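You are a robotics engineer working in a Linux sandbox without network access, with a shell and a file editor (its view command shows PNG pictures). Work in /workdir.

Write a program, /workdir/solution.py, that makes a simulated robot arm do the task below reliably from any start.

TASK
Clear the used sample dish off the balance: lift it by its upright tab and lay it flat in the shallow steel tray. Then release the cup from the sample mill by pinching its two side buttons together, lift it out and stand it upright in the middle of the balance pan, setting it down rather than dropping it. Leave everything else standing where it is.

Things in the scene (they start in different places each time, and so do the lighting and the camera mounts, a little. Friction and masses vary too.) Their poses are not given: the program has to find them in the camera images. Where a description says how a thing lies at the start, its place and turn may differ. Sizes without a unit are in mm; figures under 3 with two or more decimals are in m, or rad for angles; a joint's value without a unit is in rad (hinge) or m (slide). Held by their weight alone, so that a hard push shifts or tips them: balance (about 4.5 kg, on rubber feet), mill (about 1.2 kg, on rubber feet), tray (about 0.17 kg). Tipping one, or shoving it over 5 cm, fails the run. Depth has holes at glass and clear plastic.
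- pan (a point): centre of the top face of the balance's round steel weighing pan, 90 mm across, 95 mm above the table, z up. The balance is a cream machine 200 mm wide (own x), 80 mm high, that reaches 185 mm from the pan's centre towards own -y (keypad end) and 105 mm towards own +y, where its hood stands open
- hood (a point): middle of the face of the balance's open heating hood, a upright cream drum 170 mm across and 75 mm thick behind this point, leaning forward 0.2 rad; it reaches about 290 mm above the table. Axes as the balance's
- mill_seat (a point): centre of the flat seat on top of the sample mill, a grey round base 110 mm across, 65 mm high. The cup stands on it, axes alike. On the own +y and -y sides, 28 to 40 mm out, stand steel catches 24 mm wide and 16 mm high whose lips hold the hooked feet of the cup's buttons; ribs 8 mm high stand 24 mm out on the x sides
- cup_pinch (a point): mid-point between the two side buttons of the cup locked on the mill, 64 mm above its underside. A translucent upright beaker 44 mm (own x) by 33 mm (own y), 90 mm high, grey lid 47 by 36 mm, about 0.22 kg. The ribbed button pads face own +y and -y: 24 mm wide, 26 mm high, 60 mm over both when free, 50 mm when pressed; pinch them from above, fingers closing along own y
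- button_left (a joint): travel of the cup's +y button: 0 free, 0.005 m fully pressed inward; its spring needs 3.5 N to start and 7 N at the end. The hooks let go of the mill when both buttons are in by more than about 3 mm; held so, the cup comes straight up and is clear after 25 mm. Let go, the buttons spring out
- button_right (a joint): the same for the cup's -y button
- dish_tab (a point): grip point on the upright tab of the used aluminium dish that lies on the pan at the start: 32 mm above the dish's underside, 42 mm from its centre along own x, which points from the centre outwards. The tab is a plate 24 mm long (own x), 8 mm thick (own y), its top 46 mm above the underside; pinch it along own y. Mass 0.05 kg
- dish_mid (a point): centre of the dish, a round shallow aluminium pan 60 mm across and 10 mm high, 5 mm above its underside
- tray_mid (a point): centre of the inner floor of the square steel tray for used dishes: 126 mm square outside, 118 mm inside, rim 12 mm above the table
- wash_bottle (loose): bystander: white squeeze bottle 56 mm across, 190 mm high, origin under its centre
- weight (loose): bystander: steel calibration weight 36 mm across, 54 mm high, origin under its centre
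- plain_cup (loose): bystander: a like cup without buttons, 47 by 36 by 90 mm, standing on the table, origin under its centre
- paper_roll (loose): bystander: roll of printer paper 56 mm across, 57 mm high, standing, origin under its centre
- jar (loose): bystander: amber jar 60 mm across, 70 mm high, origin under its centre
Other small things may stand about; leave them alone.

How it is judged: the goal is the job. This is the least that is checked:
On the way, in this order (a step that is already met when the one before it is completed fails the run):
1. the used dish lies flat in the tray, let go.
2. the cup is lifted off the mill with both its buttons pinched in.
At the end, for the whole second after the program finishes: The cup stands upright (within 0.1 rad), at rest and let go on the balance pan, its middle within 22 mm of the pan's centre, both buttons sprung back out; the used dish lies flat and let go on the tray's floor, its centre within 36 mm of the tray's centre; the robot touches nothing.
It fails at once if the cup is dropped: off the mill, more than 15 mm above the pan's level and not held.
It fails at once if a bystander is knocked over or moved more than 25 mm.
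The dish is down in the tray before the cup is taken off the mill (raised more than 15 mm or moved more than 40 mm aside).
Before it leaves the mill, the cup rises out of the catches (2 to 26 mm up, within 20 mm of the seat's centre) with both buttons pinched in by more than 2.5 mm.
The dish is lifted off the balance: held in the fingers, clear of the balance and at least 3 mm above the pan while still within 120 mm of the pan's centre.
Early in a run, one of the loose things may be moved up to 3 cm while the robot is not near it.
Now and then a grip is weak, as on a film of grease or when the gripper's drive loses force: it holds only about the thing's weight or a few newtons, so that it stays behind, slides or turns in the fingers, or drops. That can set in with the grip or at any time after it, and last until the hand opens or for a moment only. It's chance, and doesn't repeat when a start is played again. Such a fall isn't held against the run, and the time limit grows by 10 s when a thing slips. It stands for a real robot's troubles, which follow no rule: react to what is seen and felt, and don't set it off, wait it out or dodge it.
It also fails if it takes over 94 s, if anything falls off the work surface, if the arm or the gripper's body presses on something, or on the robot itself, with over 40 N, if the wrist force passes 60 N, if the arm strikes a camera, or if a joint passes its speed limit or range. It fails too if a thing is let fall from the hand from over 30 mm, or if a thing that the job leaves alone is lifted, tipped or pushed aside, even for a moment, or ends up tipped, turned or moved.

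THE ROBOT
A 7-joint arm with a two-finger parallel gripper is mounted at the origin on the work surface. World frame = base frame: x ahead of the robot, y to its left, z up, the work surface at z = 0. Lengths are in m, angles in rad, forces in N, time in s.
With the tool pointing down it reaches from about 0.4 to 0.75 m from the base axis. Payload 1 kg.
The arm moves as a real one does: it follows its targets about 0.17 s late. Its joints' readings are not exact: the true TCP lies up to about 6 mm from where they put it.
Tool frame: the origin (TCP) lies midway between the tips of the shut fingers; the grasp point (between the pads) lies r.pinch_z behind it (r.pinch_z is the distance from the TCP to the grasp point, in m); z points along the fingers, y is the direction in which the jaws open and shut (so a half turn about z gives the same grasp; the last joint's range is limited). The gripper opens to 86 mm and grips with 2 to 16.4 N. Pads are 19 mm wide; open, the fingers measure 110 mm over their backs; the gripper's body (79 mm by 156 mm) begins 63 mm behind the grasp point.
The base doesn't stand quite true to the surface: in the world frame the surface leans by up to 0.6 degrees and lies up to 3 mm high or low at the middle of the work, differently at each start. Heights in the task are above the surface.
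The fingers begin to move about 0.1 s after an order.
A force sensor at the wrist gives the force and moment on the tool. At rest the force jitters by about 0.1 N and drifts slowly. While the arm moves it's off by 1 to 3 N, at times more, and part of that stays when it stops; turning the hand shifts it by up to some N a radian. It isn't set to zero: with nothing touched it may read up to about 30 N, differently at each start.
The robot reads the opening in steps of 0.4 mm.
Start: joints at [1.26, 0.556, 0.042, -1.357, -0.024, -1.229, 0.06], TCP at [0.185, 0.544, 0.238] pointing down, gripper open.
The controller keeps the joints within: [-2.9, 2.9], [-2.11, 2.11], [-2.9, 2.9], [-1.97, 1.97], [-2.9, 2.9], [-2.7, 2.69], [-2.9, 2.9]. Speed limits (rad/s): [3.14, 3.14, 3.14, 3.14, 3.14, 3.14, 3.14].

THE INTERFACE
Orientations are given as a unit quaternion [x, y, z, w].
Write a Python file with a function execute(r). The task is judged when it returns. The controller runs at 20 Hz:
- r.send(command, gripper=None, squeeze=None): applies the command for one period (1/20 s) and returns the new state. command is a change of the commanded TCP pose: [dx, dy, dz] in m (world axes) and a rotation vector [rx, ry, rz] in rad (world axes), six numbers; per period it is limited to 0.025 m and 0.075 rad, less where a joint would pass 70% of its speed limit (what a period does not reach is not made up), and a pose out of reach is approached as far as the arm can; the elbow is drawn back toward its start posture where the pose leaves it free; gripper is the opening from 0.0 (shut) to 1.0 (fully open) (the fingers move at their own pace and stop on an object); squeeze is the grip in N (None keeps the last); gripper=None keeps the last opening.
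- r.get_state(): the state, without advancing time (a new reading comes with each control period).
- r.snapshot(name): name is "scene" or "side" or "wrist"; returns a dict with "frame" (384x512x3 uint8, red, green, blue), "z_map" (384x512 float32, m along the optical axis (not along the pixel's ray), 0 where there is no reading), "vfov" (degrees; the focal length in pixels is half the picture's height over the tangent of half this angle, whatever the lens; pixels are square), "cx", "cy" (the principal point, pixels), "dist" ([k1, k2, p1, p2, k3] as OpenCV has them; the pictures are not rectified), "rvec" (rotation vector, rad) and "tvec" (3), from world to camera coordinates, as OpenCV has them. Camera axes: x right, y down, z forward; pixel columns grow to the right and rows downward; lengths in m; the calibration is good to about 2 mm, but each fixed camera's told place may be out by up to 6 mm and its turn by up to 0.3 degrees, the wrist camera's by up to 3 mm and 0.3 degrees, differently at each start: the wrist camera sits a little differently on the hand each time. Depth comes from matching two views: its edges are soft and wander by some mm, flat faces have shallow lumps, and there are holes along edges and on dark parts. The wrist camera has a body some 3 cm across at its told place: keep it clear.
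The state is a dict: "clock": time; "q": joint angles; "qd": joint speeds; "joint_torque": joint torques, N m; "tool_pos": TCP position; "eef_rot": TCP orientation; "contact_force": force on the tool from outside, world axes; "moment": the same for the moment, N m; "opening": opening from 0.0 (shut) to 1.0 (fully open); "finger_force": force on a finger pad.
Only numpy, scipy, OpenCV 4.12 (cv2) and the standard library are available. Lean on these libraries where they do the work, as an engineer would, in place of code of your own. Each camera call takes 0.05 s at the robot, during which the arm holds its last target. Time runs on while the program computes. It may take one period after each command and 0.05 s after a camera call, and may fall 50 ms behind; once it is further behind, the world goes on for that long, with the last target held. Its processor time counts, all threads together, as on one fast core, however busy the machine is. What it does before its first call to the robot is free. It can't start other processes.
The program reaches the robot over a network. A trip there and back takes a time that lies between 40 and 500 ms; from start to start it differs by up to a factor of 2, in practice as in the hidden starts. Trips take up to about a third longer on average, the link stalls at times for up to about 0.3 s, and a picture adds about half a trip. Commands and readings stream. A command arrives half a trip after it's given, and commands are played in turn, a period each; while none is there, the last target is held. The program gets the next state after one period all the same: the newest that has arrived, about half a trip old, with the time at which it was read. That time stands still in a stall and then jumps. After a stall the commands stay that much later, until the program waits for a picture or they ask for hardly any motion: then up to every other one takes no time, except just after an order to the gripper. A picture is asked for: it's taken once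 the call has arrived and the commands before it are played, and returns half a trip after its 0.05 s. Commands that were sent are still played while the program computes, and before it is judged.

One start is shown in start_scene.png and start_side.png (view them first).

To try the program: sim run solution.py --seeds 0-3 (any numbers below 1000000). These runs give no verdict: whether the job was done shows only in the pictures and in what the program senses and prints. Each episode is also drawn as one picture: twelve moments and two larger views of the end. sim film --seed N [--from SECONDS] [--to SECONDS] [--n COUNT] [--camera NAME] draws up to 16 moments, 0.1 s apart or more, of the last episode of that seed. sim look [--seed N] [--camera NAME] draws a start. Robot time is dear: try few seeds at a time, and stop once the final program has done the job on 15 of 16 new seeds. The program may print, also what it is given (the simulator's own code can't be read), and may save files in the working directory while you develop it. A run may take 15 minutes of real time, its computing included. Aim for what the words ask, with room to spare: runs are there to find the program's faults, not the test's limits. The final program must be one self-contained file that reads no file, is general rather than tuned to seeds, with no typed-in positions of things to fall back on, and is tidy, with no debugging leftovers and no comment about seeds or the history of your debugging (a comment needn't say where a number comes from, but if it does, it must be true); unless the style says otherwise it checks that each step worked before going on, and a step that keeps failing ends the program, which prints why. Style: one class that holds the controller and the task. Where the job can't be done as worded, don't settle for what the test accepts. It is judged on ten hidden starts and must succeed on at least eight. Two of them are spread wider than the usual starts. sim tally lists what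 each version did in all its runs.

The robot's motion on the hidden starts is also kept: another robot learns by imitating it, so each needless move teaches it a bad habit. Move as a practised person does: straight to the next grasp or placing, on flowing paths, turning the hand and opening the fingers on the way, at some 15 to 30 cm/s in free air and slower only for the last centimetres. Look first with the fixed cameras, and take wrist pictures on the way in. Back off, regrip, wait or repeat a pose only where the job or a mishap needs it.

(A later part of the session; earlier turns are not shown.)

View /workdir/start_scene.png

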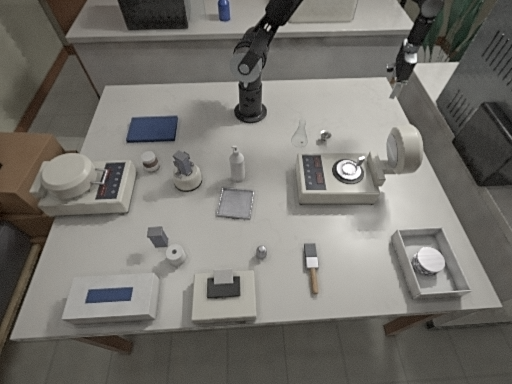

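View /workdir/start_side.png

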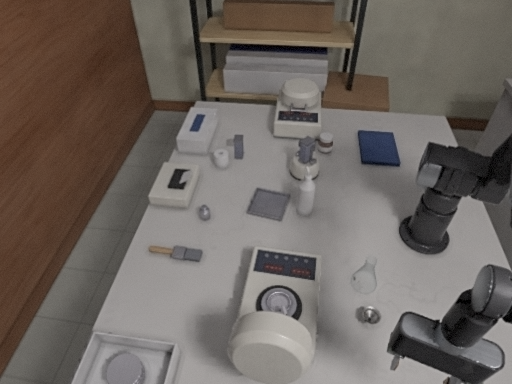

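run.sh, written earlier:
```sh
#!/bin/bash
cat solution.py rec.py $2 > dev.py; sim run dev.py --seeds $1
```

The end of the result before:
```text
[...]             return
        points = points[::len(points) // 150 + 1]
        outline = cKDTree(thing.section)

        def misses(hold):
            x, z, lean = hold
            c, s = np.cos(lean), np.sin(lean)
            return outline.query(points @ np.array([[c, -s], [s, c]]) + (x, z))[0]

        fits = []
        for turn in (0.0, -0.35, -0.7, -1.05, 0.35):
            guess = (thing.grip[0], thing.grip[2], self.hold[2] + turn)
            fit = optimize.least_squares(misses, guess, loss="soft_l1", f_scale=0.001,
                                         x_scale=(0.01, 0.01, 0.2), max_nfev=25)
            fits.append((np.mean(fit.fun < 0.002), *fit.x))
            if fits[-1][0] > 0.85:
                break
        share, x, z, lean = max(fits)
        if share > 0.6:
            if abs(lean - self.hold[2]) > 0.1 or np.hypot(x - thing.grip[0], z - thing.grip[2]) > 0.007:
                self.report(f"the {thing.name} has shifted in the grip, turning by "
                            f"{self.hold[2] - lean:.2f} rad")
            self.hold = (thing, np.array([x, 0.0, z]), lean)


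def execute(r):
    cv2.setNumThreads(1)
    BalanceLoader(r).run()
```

```bash
cd /workdir && cat run.sh rec.py rp.py ed.py stress.py; sed -n 843,862p solution.py; python3 -c "
import pickle
d=pickle.load(open('data/r_042751.pkl','rb'));print(type(d), d.keys() if hasattr(d,'keys') else len(d))"
```

```text
#!/bin/bash
cat solution.py rec.py $2 > dev.py; sim run dev.py --seeds $1


# ---- development recorder (appended by run.sh, not part of the solution)
import pickle as _pk, time as _tm, traceback as _tb
class _Rec:
    def __init__(s, r): s.r=r; s.pinch_z=r.pinch_z; s.log=[]; s.pics=[]
    def get_state(s): return s.r.get_state()
    def send(s, c, gripper=None, squeeze=None):
        st=s.r.send(c, gripper=gripper, squeeze=squeeze); s.log.append((np.array(c),gripper,squeeze,st)); return st
    def snapshot(s, n):
        d=s.r.snapshot(n); s.pics.append((n,d,s.r.get_state(),len(s.log))); return d
_ex=execute
def execute(r):
    w=_Rec(r); s0=r.get_state()
    try: _ex(w)
    except Exception: print(_tb.format_exc())
    tag='%06d'%(abs(s0['contact_force'][0])*1e4)
    print('TAG',tag)
    w.snapshot('scene'); w.snapshot('side')
    _pk.dump(dict(log=w.log,pics=w.pics,s0=s0),open('/workdir/data/r_%s.pkl'%tag,'wb'))
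from util import *
import solution as S,time
np.set_printoptions(precision=4,suppress=True,linewidth=200)
class Fake:
    pinch_z=.0115
    def __init__(s,D):s.D=D;s.i=-1
    def get_state(s):return s.D['pics'][s.i][2] if s.i>=0 else s.D['s0']
    def snapshot(s,n):
        s.i+=1;assert s.D['pics'][s.i][0]==n;return s.D['pics'][s.i][1]
def load(t):
    D=pickle.load(open(f'data/r_{t}.pkl','rb'));f=Fake(D);b=S.BalanceLoader(f);b.survey();return D,f,b
def view(f,b,i):
    f.i=i-1;return b.look()
s=open('solution.py').read()
def cut(a,b,new):
    global s
    i=s.index(a);j=s.index(b,i);s=s[:i]+new+s[j:]
def rep(a,b):
    global s
    assert s.count(a)==1,(a,s.count(a));s=s.replace(a,b)
def save(): open('solution.py','w').write(s)
from rp import *
import copy,collections
rng=np.random.default_rng(0);bad=collections.Counter();T=[];n=0;CL=[]
for fn in sorted(glob.glob('data/r_*')):
    D,f,b=load(fn[7:13]);cl0=b.clutter.copy();pan0,seat0,tray0=b.pan.copy(),b.seat.copy(),b.tray.copy();start=b.pose.copy()
    isb=np.abs(S.rotation(pan0).inv().apply(cl0-pan0[:3])[:,:2]-(0,-.02)).__lt__((.115,.18)).all(1);ism=S.spread(cl0,seat0)<.07
    for k in range(14):
        b.pan=pan0+np.r_[rng.uniform(-.05,.05,2),0,rng.uniform(-.2,.2),0];b.seat=seat0+np.r_[rng.uniform(-.05,.05,2),0,rng.uniform(-3,3),0];b.tray=tray0+np.r_[rng.uniform(-.05,.05,2),0,0,0]
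        cl=cl0.copy();cl[isb]=(S.rotation(b.pan)*S.rotation(pan0).inv()).apply(cl0[isb]-pan0[:3])+b.pan[:3];cl[ism]+=(b.seat-seat0)[:3];b.clutter=cl
        if S.spread(cl,b.tray).min()<.075 or S.spread(cl[~ism],b.seat).min()<.065:continue
        n+=1;phi=rng.uniform(-1.9,1.9);b.dish.pose=np.r_[b.pan[:3],b.pan[3]+phi,0];b.cup.pose=b.seat.copy();b.pose=start.copy();b.hold=None;b.dish.tilt=b.cup.tilt=0
        st='';t0=time.process_time();info=[]
        try:
            for th in(b.dish,b.cup):
                b.state=dict(b.state,opening=th.width/.086)
                b.update_obstacles(th);st=th.name+' grasp';g=b.choose_grasp(th);st=th.name+' go';p=b.route(b.hover(g,.075),0 if th is b.dish else .032,.086 if th is b.dish else .082);c=[b.clearance(p[12:],.082).min(),b.clearance(g[None],th.opening)[0]]
                b.pose=g;b.hold=(th,th.grip,g[4]);st=th.name+' place';pl=b.choose_placing(th);p=b.route(b.hover(pl,th.hover),.015 if th is b.dish else .032);c+=[b.clearance(p,th.width).min(),b.clearance(pl[None],th.opening)[0]]
                b.pose=pl;b.hold=None;th.pose=b.place_for(th,pl[3]);info+=c
            CL.append(info)
        except RuntimeError as e:print(st,e,'phi %.2f'%phi,'pan',b.pan[:4],'r seat %.3f tray %.3f'%(np.hypot(*b.seat[:2]),np.hypot(*b.tray[:2])))
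        T.append(time.process_time()-t0)
print(n,np.percentile(T,[50,90,100]));print(np.percentile(CL,[0,5,50],axis=0))
        """The tray: a square with a sharp outline that stands a few millimetres proud of the table."""
        grey = cv2.cvtColor(picture["frame"], cv2.COLOR_RGB2GRAY).astype(np.float32)
        contrast = cv2.morphologyEx(np.log(grey + 10), cv2.MORPH_GRADIENT, np.ones((3, 3)))
        raw, seen = self.cloud(picture)
        seen &= (np.abs(raw[..., 2]) < 0.03) & self.on_grid(raw)
        edges = self.cell_means(raw[seen], np.minimum(contrast[seen], 0.25))
        low = points[points[:, 2] < 0.013]
        heights = self.cell_means(low, low[:, 2])
        places = np.moveaxis(np.indices(GRID_SHAPE), 0, -1) * CELL + GRID_ORIGIN + CELL / 2
        allowed = (spread(places, SHOULDER) > 0.3) & (spread(places, centre) < radius)

        def mean_over(zone, layer):
            values, known = (cv2.filter2D(part, -1, np.float32(zone / zone.sum())) for part in layer)
            return np.where(known > 0.4, values / np.maximum(known, 0.4), np.nan)

        u, v = np.mgrid[-30:31, -30:31] * CELL
        best, most = None, 2e-4
        for yaw in np.radians(np.arange(0, 90, 15)):
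            out = np.maximum(np.abs(u * np.cos(yaw) + v * np.sin(yaw)),
                             np.abs(v * np.cos(yaw) - u * np.sin(yaw))) - TRAY_HALF
<class 'dict'> dict_keys(['log', 'pics', 's0'])
```

```bash
cd /workdir && cat > t223.py <<'E'
from rp import *
D,f,b=load('042751')
print([(p[0],round(p[2]['clock'],2)) for p in D['pics']])
print('tray',b.tray,np.hypot(*b.tray[:2]),'pan',b.pan,'dish',b.dish.pose)
v=view(f,b,3);b.locate(b.dish,v,.06);b.measure_pan(v);b.update_obstacles(b.dish)
print('tray',b.tray,np.hypot(*b.tray[:2]))
b.state=D['pics'][3][2];b.pose=b.measured_pose()
g=b.choose_grasp(b.dish);print(g)
hold=(b.dish,b.dish.grip,g[4])
def show():
    P,c=b.placings(b.dish,hold,g[3])
    print(np.c_[P,c,b.arm_angles(P),b.clearance(P,.04)])
show()
b.pose=g;b.resurvey();b.update_obstacles(b.dish);print('tray',b.tray,np.hypot(*b.tray[:2]));show()
cv2.imwrite('v.png',np.hstack([D['pics'][0][1]['frame'],D['pics'][4][1]['frame']])[...,::-1])
E
python3 t223.py
```

View /workdir/v.png

```text
[('scene', 0.19), ('side', 0.44), ('wrist', 0.68), ('wrist', 3.58), ('scene', 5.22), ('scene', 5.83), ('side', 6.08)]
tray [ 0.362  -0.218   0.003   0.2618  0.    ] 0.4225730706043631 pan [ 0.5047  0.1968  0.095  -0.0507  0.    ] dish [0.5047 0.1968 0.095  0.5117 0.    ]
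tray [ 0.361  -0.2259  0.003   0.2618  0.    ] 0.4258794605312974
[ 0.4668  0.1718  0.1257  0.4122 -0.1   ]
[[ 0.3903 -0.2131  0.035  -2.7294 -0.1     6.1912 -0.4489  1.929  -0.1339  0.6032  2.3934  0.0095]
 [ 0.386  -0.2059  0.035  -2.4676 -0.1        inf -0.4293  1.9703 -0.1686  0.5598  2.1835  0.0062]
 [ 0.38   -0.2001  0.035  -2.2058 -0.1        inf -0.4171  2.0165 -0.2011  0.5098  1.9658  0.0066]
 [ 0.3727 -0.1961  0.035  -1.944  -0.1        inf -0.4137  2.0647 -0.2288  0.4553  1.7362  0.0075]
 [ 0.3646 -0.1941  0.035  -1.6822 -0.1        inf -0.4205  2.1118 -0.2471  0.3993  1.4885  0.0106]
 [ 0.3562 -0.1943  0.035  -1.4204 -0.1        inf -0.4382  2.1544 -0.2478  0.3453  1.2135  0.0065]
 [ 0.3482 -0.1966  0.035  -1.1586 -0.1        inf -0.4664  2.1893 -0.2188  0.2979  0.8991  0.0113]
 [ 0.3411 -0.2009  0.035  -0.8968 -0.1        inf -0.5035  2.2133 -0.1479  0.2626  0.5344  0.0035]
 [ 0.3353 -0.2069  0.035  -0.635  -0.1        inf -0.5463  2.2244 -0.0364  0.2453  0.1236  0.0142]
 [ 0.3312 -0.2142  0.035  -0.3732 -0.1        inf -0.5904  2.2214  0.0871  0.25   -0.3005  0.0243]
 [ 0.3292 -0.2223  0.035  -0.1114 -0.1        inf -0.6312  2.2047  0.1833  0.2755 -0.6942  0.0313]
 [ 0.3294 -0.2307  0.035   0.1504 -0.1        inf -0.6649  2.1758  0.2355  0.3167 -1.037   0.0463]
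 [ 0.3317 -0.2387  0.035   0.4122 -0.1        inf -0.6888  2.1373  0.2504  0.3675 -1.3332  0.0489]
 [ 0.336  -0.2459  0.035   0.674  -0.1        inf -0.7018  2.0924  0.241   0.4228 -1.5954  0.0465]
 [ 0.342  -0.2517  0.035   0.9358 -0.1        inf -0.7043  2.0444  0.218   0.4786 -1.8346  0.0513]
 [ 0.3494 -0.2557  0.035   1.1976 -0.1        inf -0.697   1.9967  0.1878  0.5315 -2.0586  0.0535]
 [ 0.3575 -0.2577  0.035   1.4594 -0.1        inf -0.6815  1.9522  0.1542  0.579  -2.2726  0.0472]
 [ 0.3658 -0.2575  0.035   1.7212 -0.1     2.1323 -0.6593  1.9136  0.119   0.619  -2.4801  0.0504]
 [ 0.3739 -0.2552  0.035   1.983  -0.1        inf -0.632   1.8833  0.083   0.6498 -2.6834  0.0451]
 [ 0.381  -0.2509  0.035   2.2448 -0.1        inf -0.6013  1.8629  0.0468  0.6702 -2.8843  0.0532]
 [ 0.3868 -0.2449  0.035   2.5066 -0.1        inf -0.5687  1.8537  0.0105  0.6794 -3.0839  0.0579]
 [ 0.3908 -0.2376  0.035   2.7684 -0.1        inf -0.5357  1.8562 -0.0258  0.6769 -3.2832  0.0402]
 [ 0.3928 -0.2295  0.035   3.0302 -0.1        inf -0.5036  1.8702 -0.0621  0.663  -3.4832  0.0297]
 [ 0.3927 -0.2211  0.035   3.292  -0.1        inf -0.4742  1.8949 -0.0982  0.6381 -3.6849  0.023 ]
 [ 0.3903 -0.2131  0.035   3.5538 -0.1        inf -0.4489  1.929  -0.1339  0.6032 -3.8898  0.0095]]
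tray [ 0.341  -0.2259  0.003   0.2618  0.    ] 0.4090625078915011
[[ 0.3703 -0.2131  0.035  -2.7294 -0.1        inf -0.4684  1.9842 -0.1436  0.5681  2.3847  0.0052]
 [ 0.366  -0.2059  0.035  -2.4676 -0.1        inf -0.4486  2.0254 -0.1807  0.5244  2.1777  0.0149]
 [ 0.36   -0.2001  0.035  -2.2058 -0.1        inf -0.4365  2.0712 -0.216   0.4742  1.963   0.0092]
 [ 0.3527 -0.1961  0.035  -1.944  -0.1        inf -0.4338  2.1188 -0.2471  0.4197  1.7362  0.0147]
 [ 0.3446 -0.1941  0.035  -1.6822 -0.1        inf -0.4418  2.1651 -0.2687  0.3637  1.4907  0.0128]
 [ 0.3362 -0.1943  0.035  -1.4204 -0.1        inf -0.4611  2.2067 -0.2715  0.3098  1.216   0.0095]
 [ 0.3282 -0.1966  0.035  -1.1586 -0.1        inf -0.4915  2.2404 -0.2403  0.2625  0.897   0.0117]
 [ 0.3211 -0.2009  0.035  -0.8968 -0.1        inf -0.531   2.2632 -0.1588  0.2277  0.5188  0.0115]
 [ 0.3153 -0.2069  0.035  -0.635  -0.1        inf -0.5762  2.2729 -0.0279  0.212   0.0857  0.0261]
 [ 0.3112 -0.2142  0.035  -0.3732 -0.1        inf -0.6223  2.2686  0.1135  0.2192 -0.3587  0.0322]
 [ 0.3092 -0.2223  0.035  -0.1114 -0.1        inf -0.6644  2.2506  0.2158  0.2474 -0.7603  0.0442]
 [ 0.3094 -0.2307  0.035   0.1504 -0.1        inf -0.6986  2.2207  0.2646  0.2907 -1.1005  0.0479]
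 [ 0.3117 -0.2387  0.035   0.4122 -0.1        inf -0.7223  2.1817  0.2727  0.3427 -1.3901  0.0391]
 [ 0.316  -0.2459  0.035   0.674  -0.1        inf -0.7346  2.1368  0.2568  0.3983 -1.6453  0.0445]
 [ 0.322  -0.2517  0.035   0.9358 -0.1        inf -0.7358  2.0893  0.2286  0.4538 -1.8783  0.0413]
 [ 0.3294 -0.2557  0.035   1.1976 -0.1        inf -0.7271  2.0424  0.1944  0.506  -2.097   0.047 ]
 [ 0.3375 -0.2577  0.035   1.4594 -0.1        inf -0.7101  1.9992  0.1578  0.5524 -2.3065  0.0448]
 [ 0.3458 -0.2575  0.035   1.7212 -0.1        inf -0.6863  1.9621  0.1203  0.5911 -2.5101  0.0403]
 [ 0.3539 -0.2552  0.035   1.983  -0.1        inf -0.6576  1.9333  0.0826  0.6205 -2.71    0.0425]
 [ 0.361  -0.2509  0.035   2.2448 -0.1        inf -0.6255  1.9144  0.0448  0.6395 -2.9076  0.0414]
 [ 0.3668 -0.2449  0.035   2.5066 -0.1        inf -0.5916  1.9065  0.0072  0.6474 -3.1042  0.051 ]
 [ 0.3708 -0.2376  0.035   2.7684 -0.1        inf -0.5574  1.91   -0.0305  0.6439 -3.3006  0.0375]
 [ 0.3728 -0.2295  0.035   3.0302 -0.1        inf -0.5244  1.9248 -0.0682  0.629  -3.4977  0.0296]
 [ 0.3727 -0.2211  0.035   3.292  -0.1        inf -0.4942  1.95   -0.1059  0.6034 -3.6965  0.02  ]
 [ 0.3703 -0.2131  0.035   3.5538 -0.1        inf -0.4684  1.9842 -0.1436  0.5681 -3.8985  0.0052]]
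```

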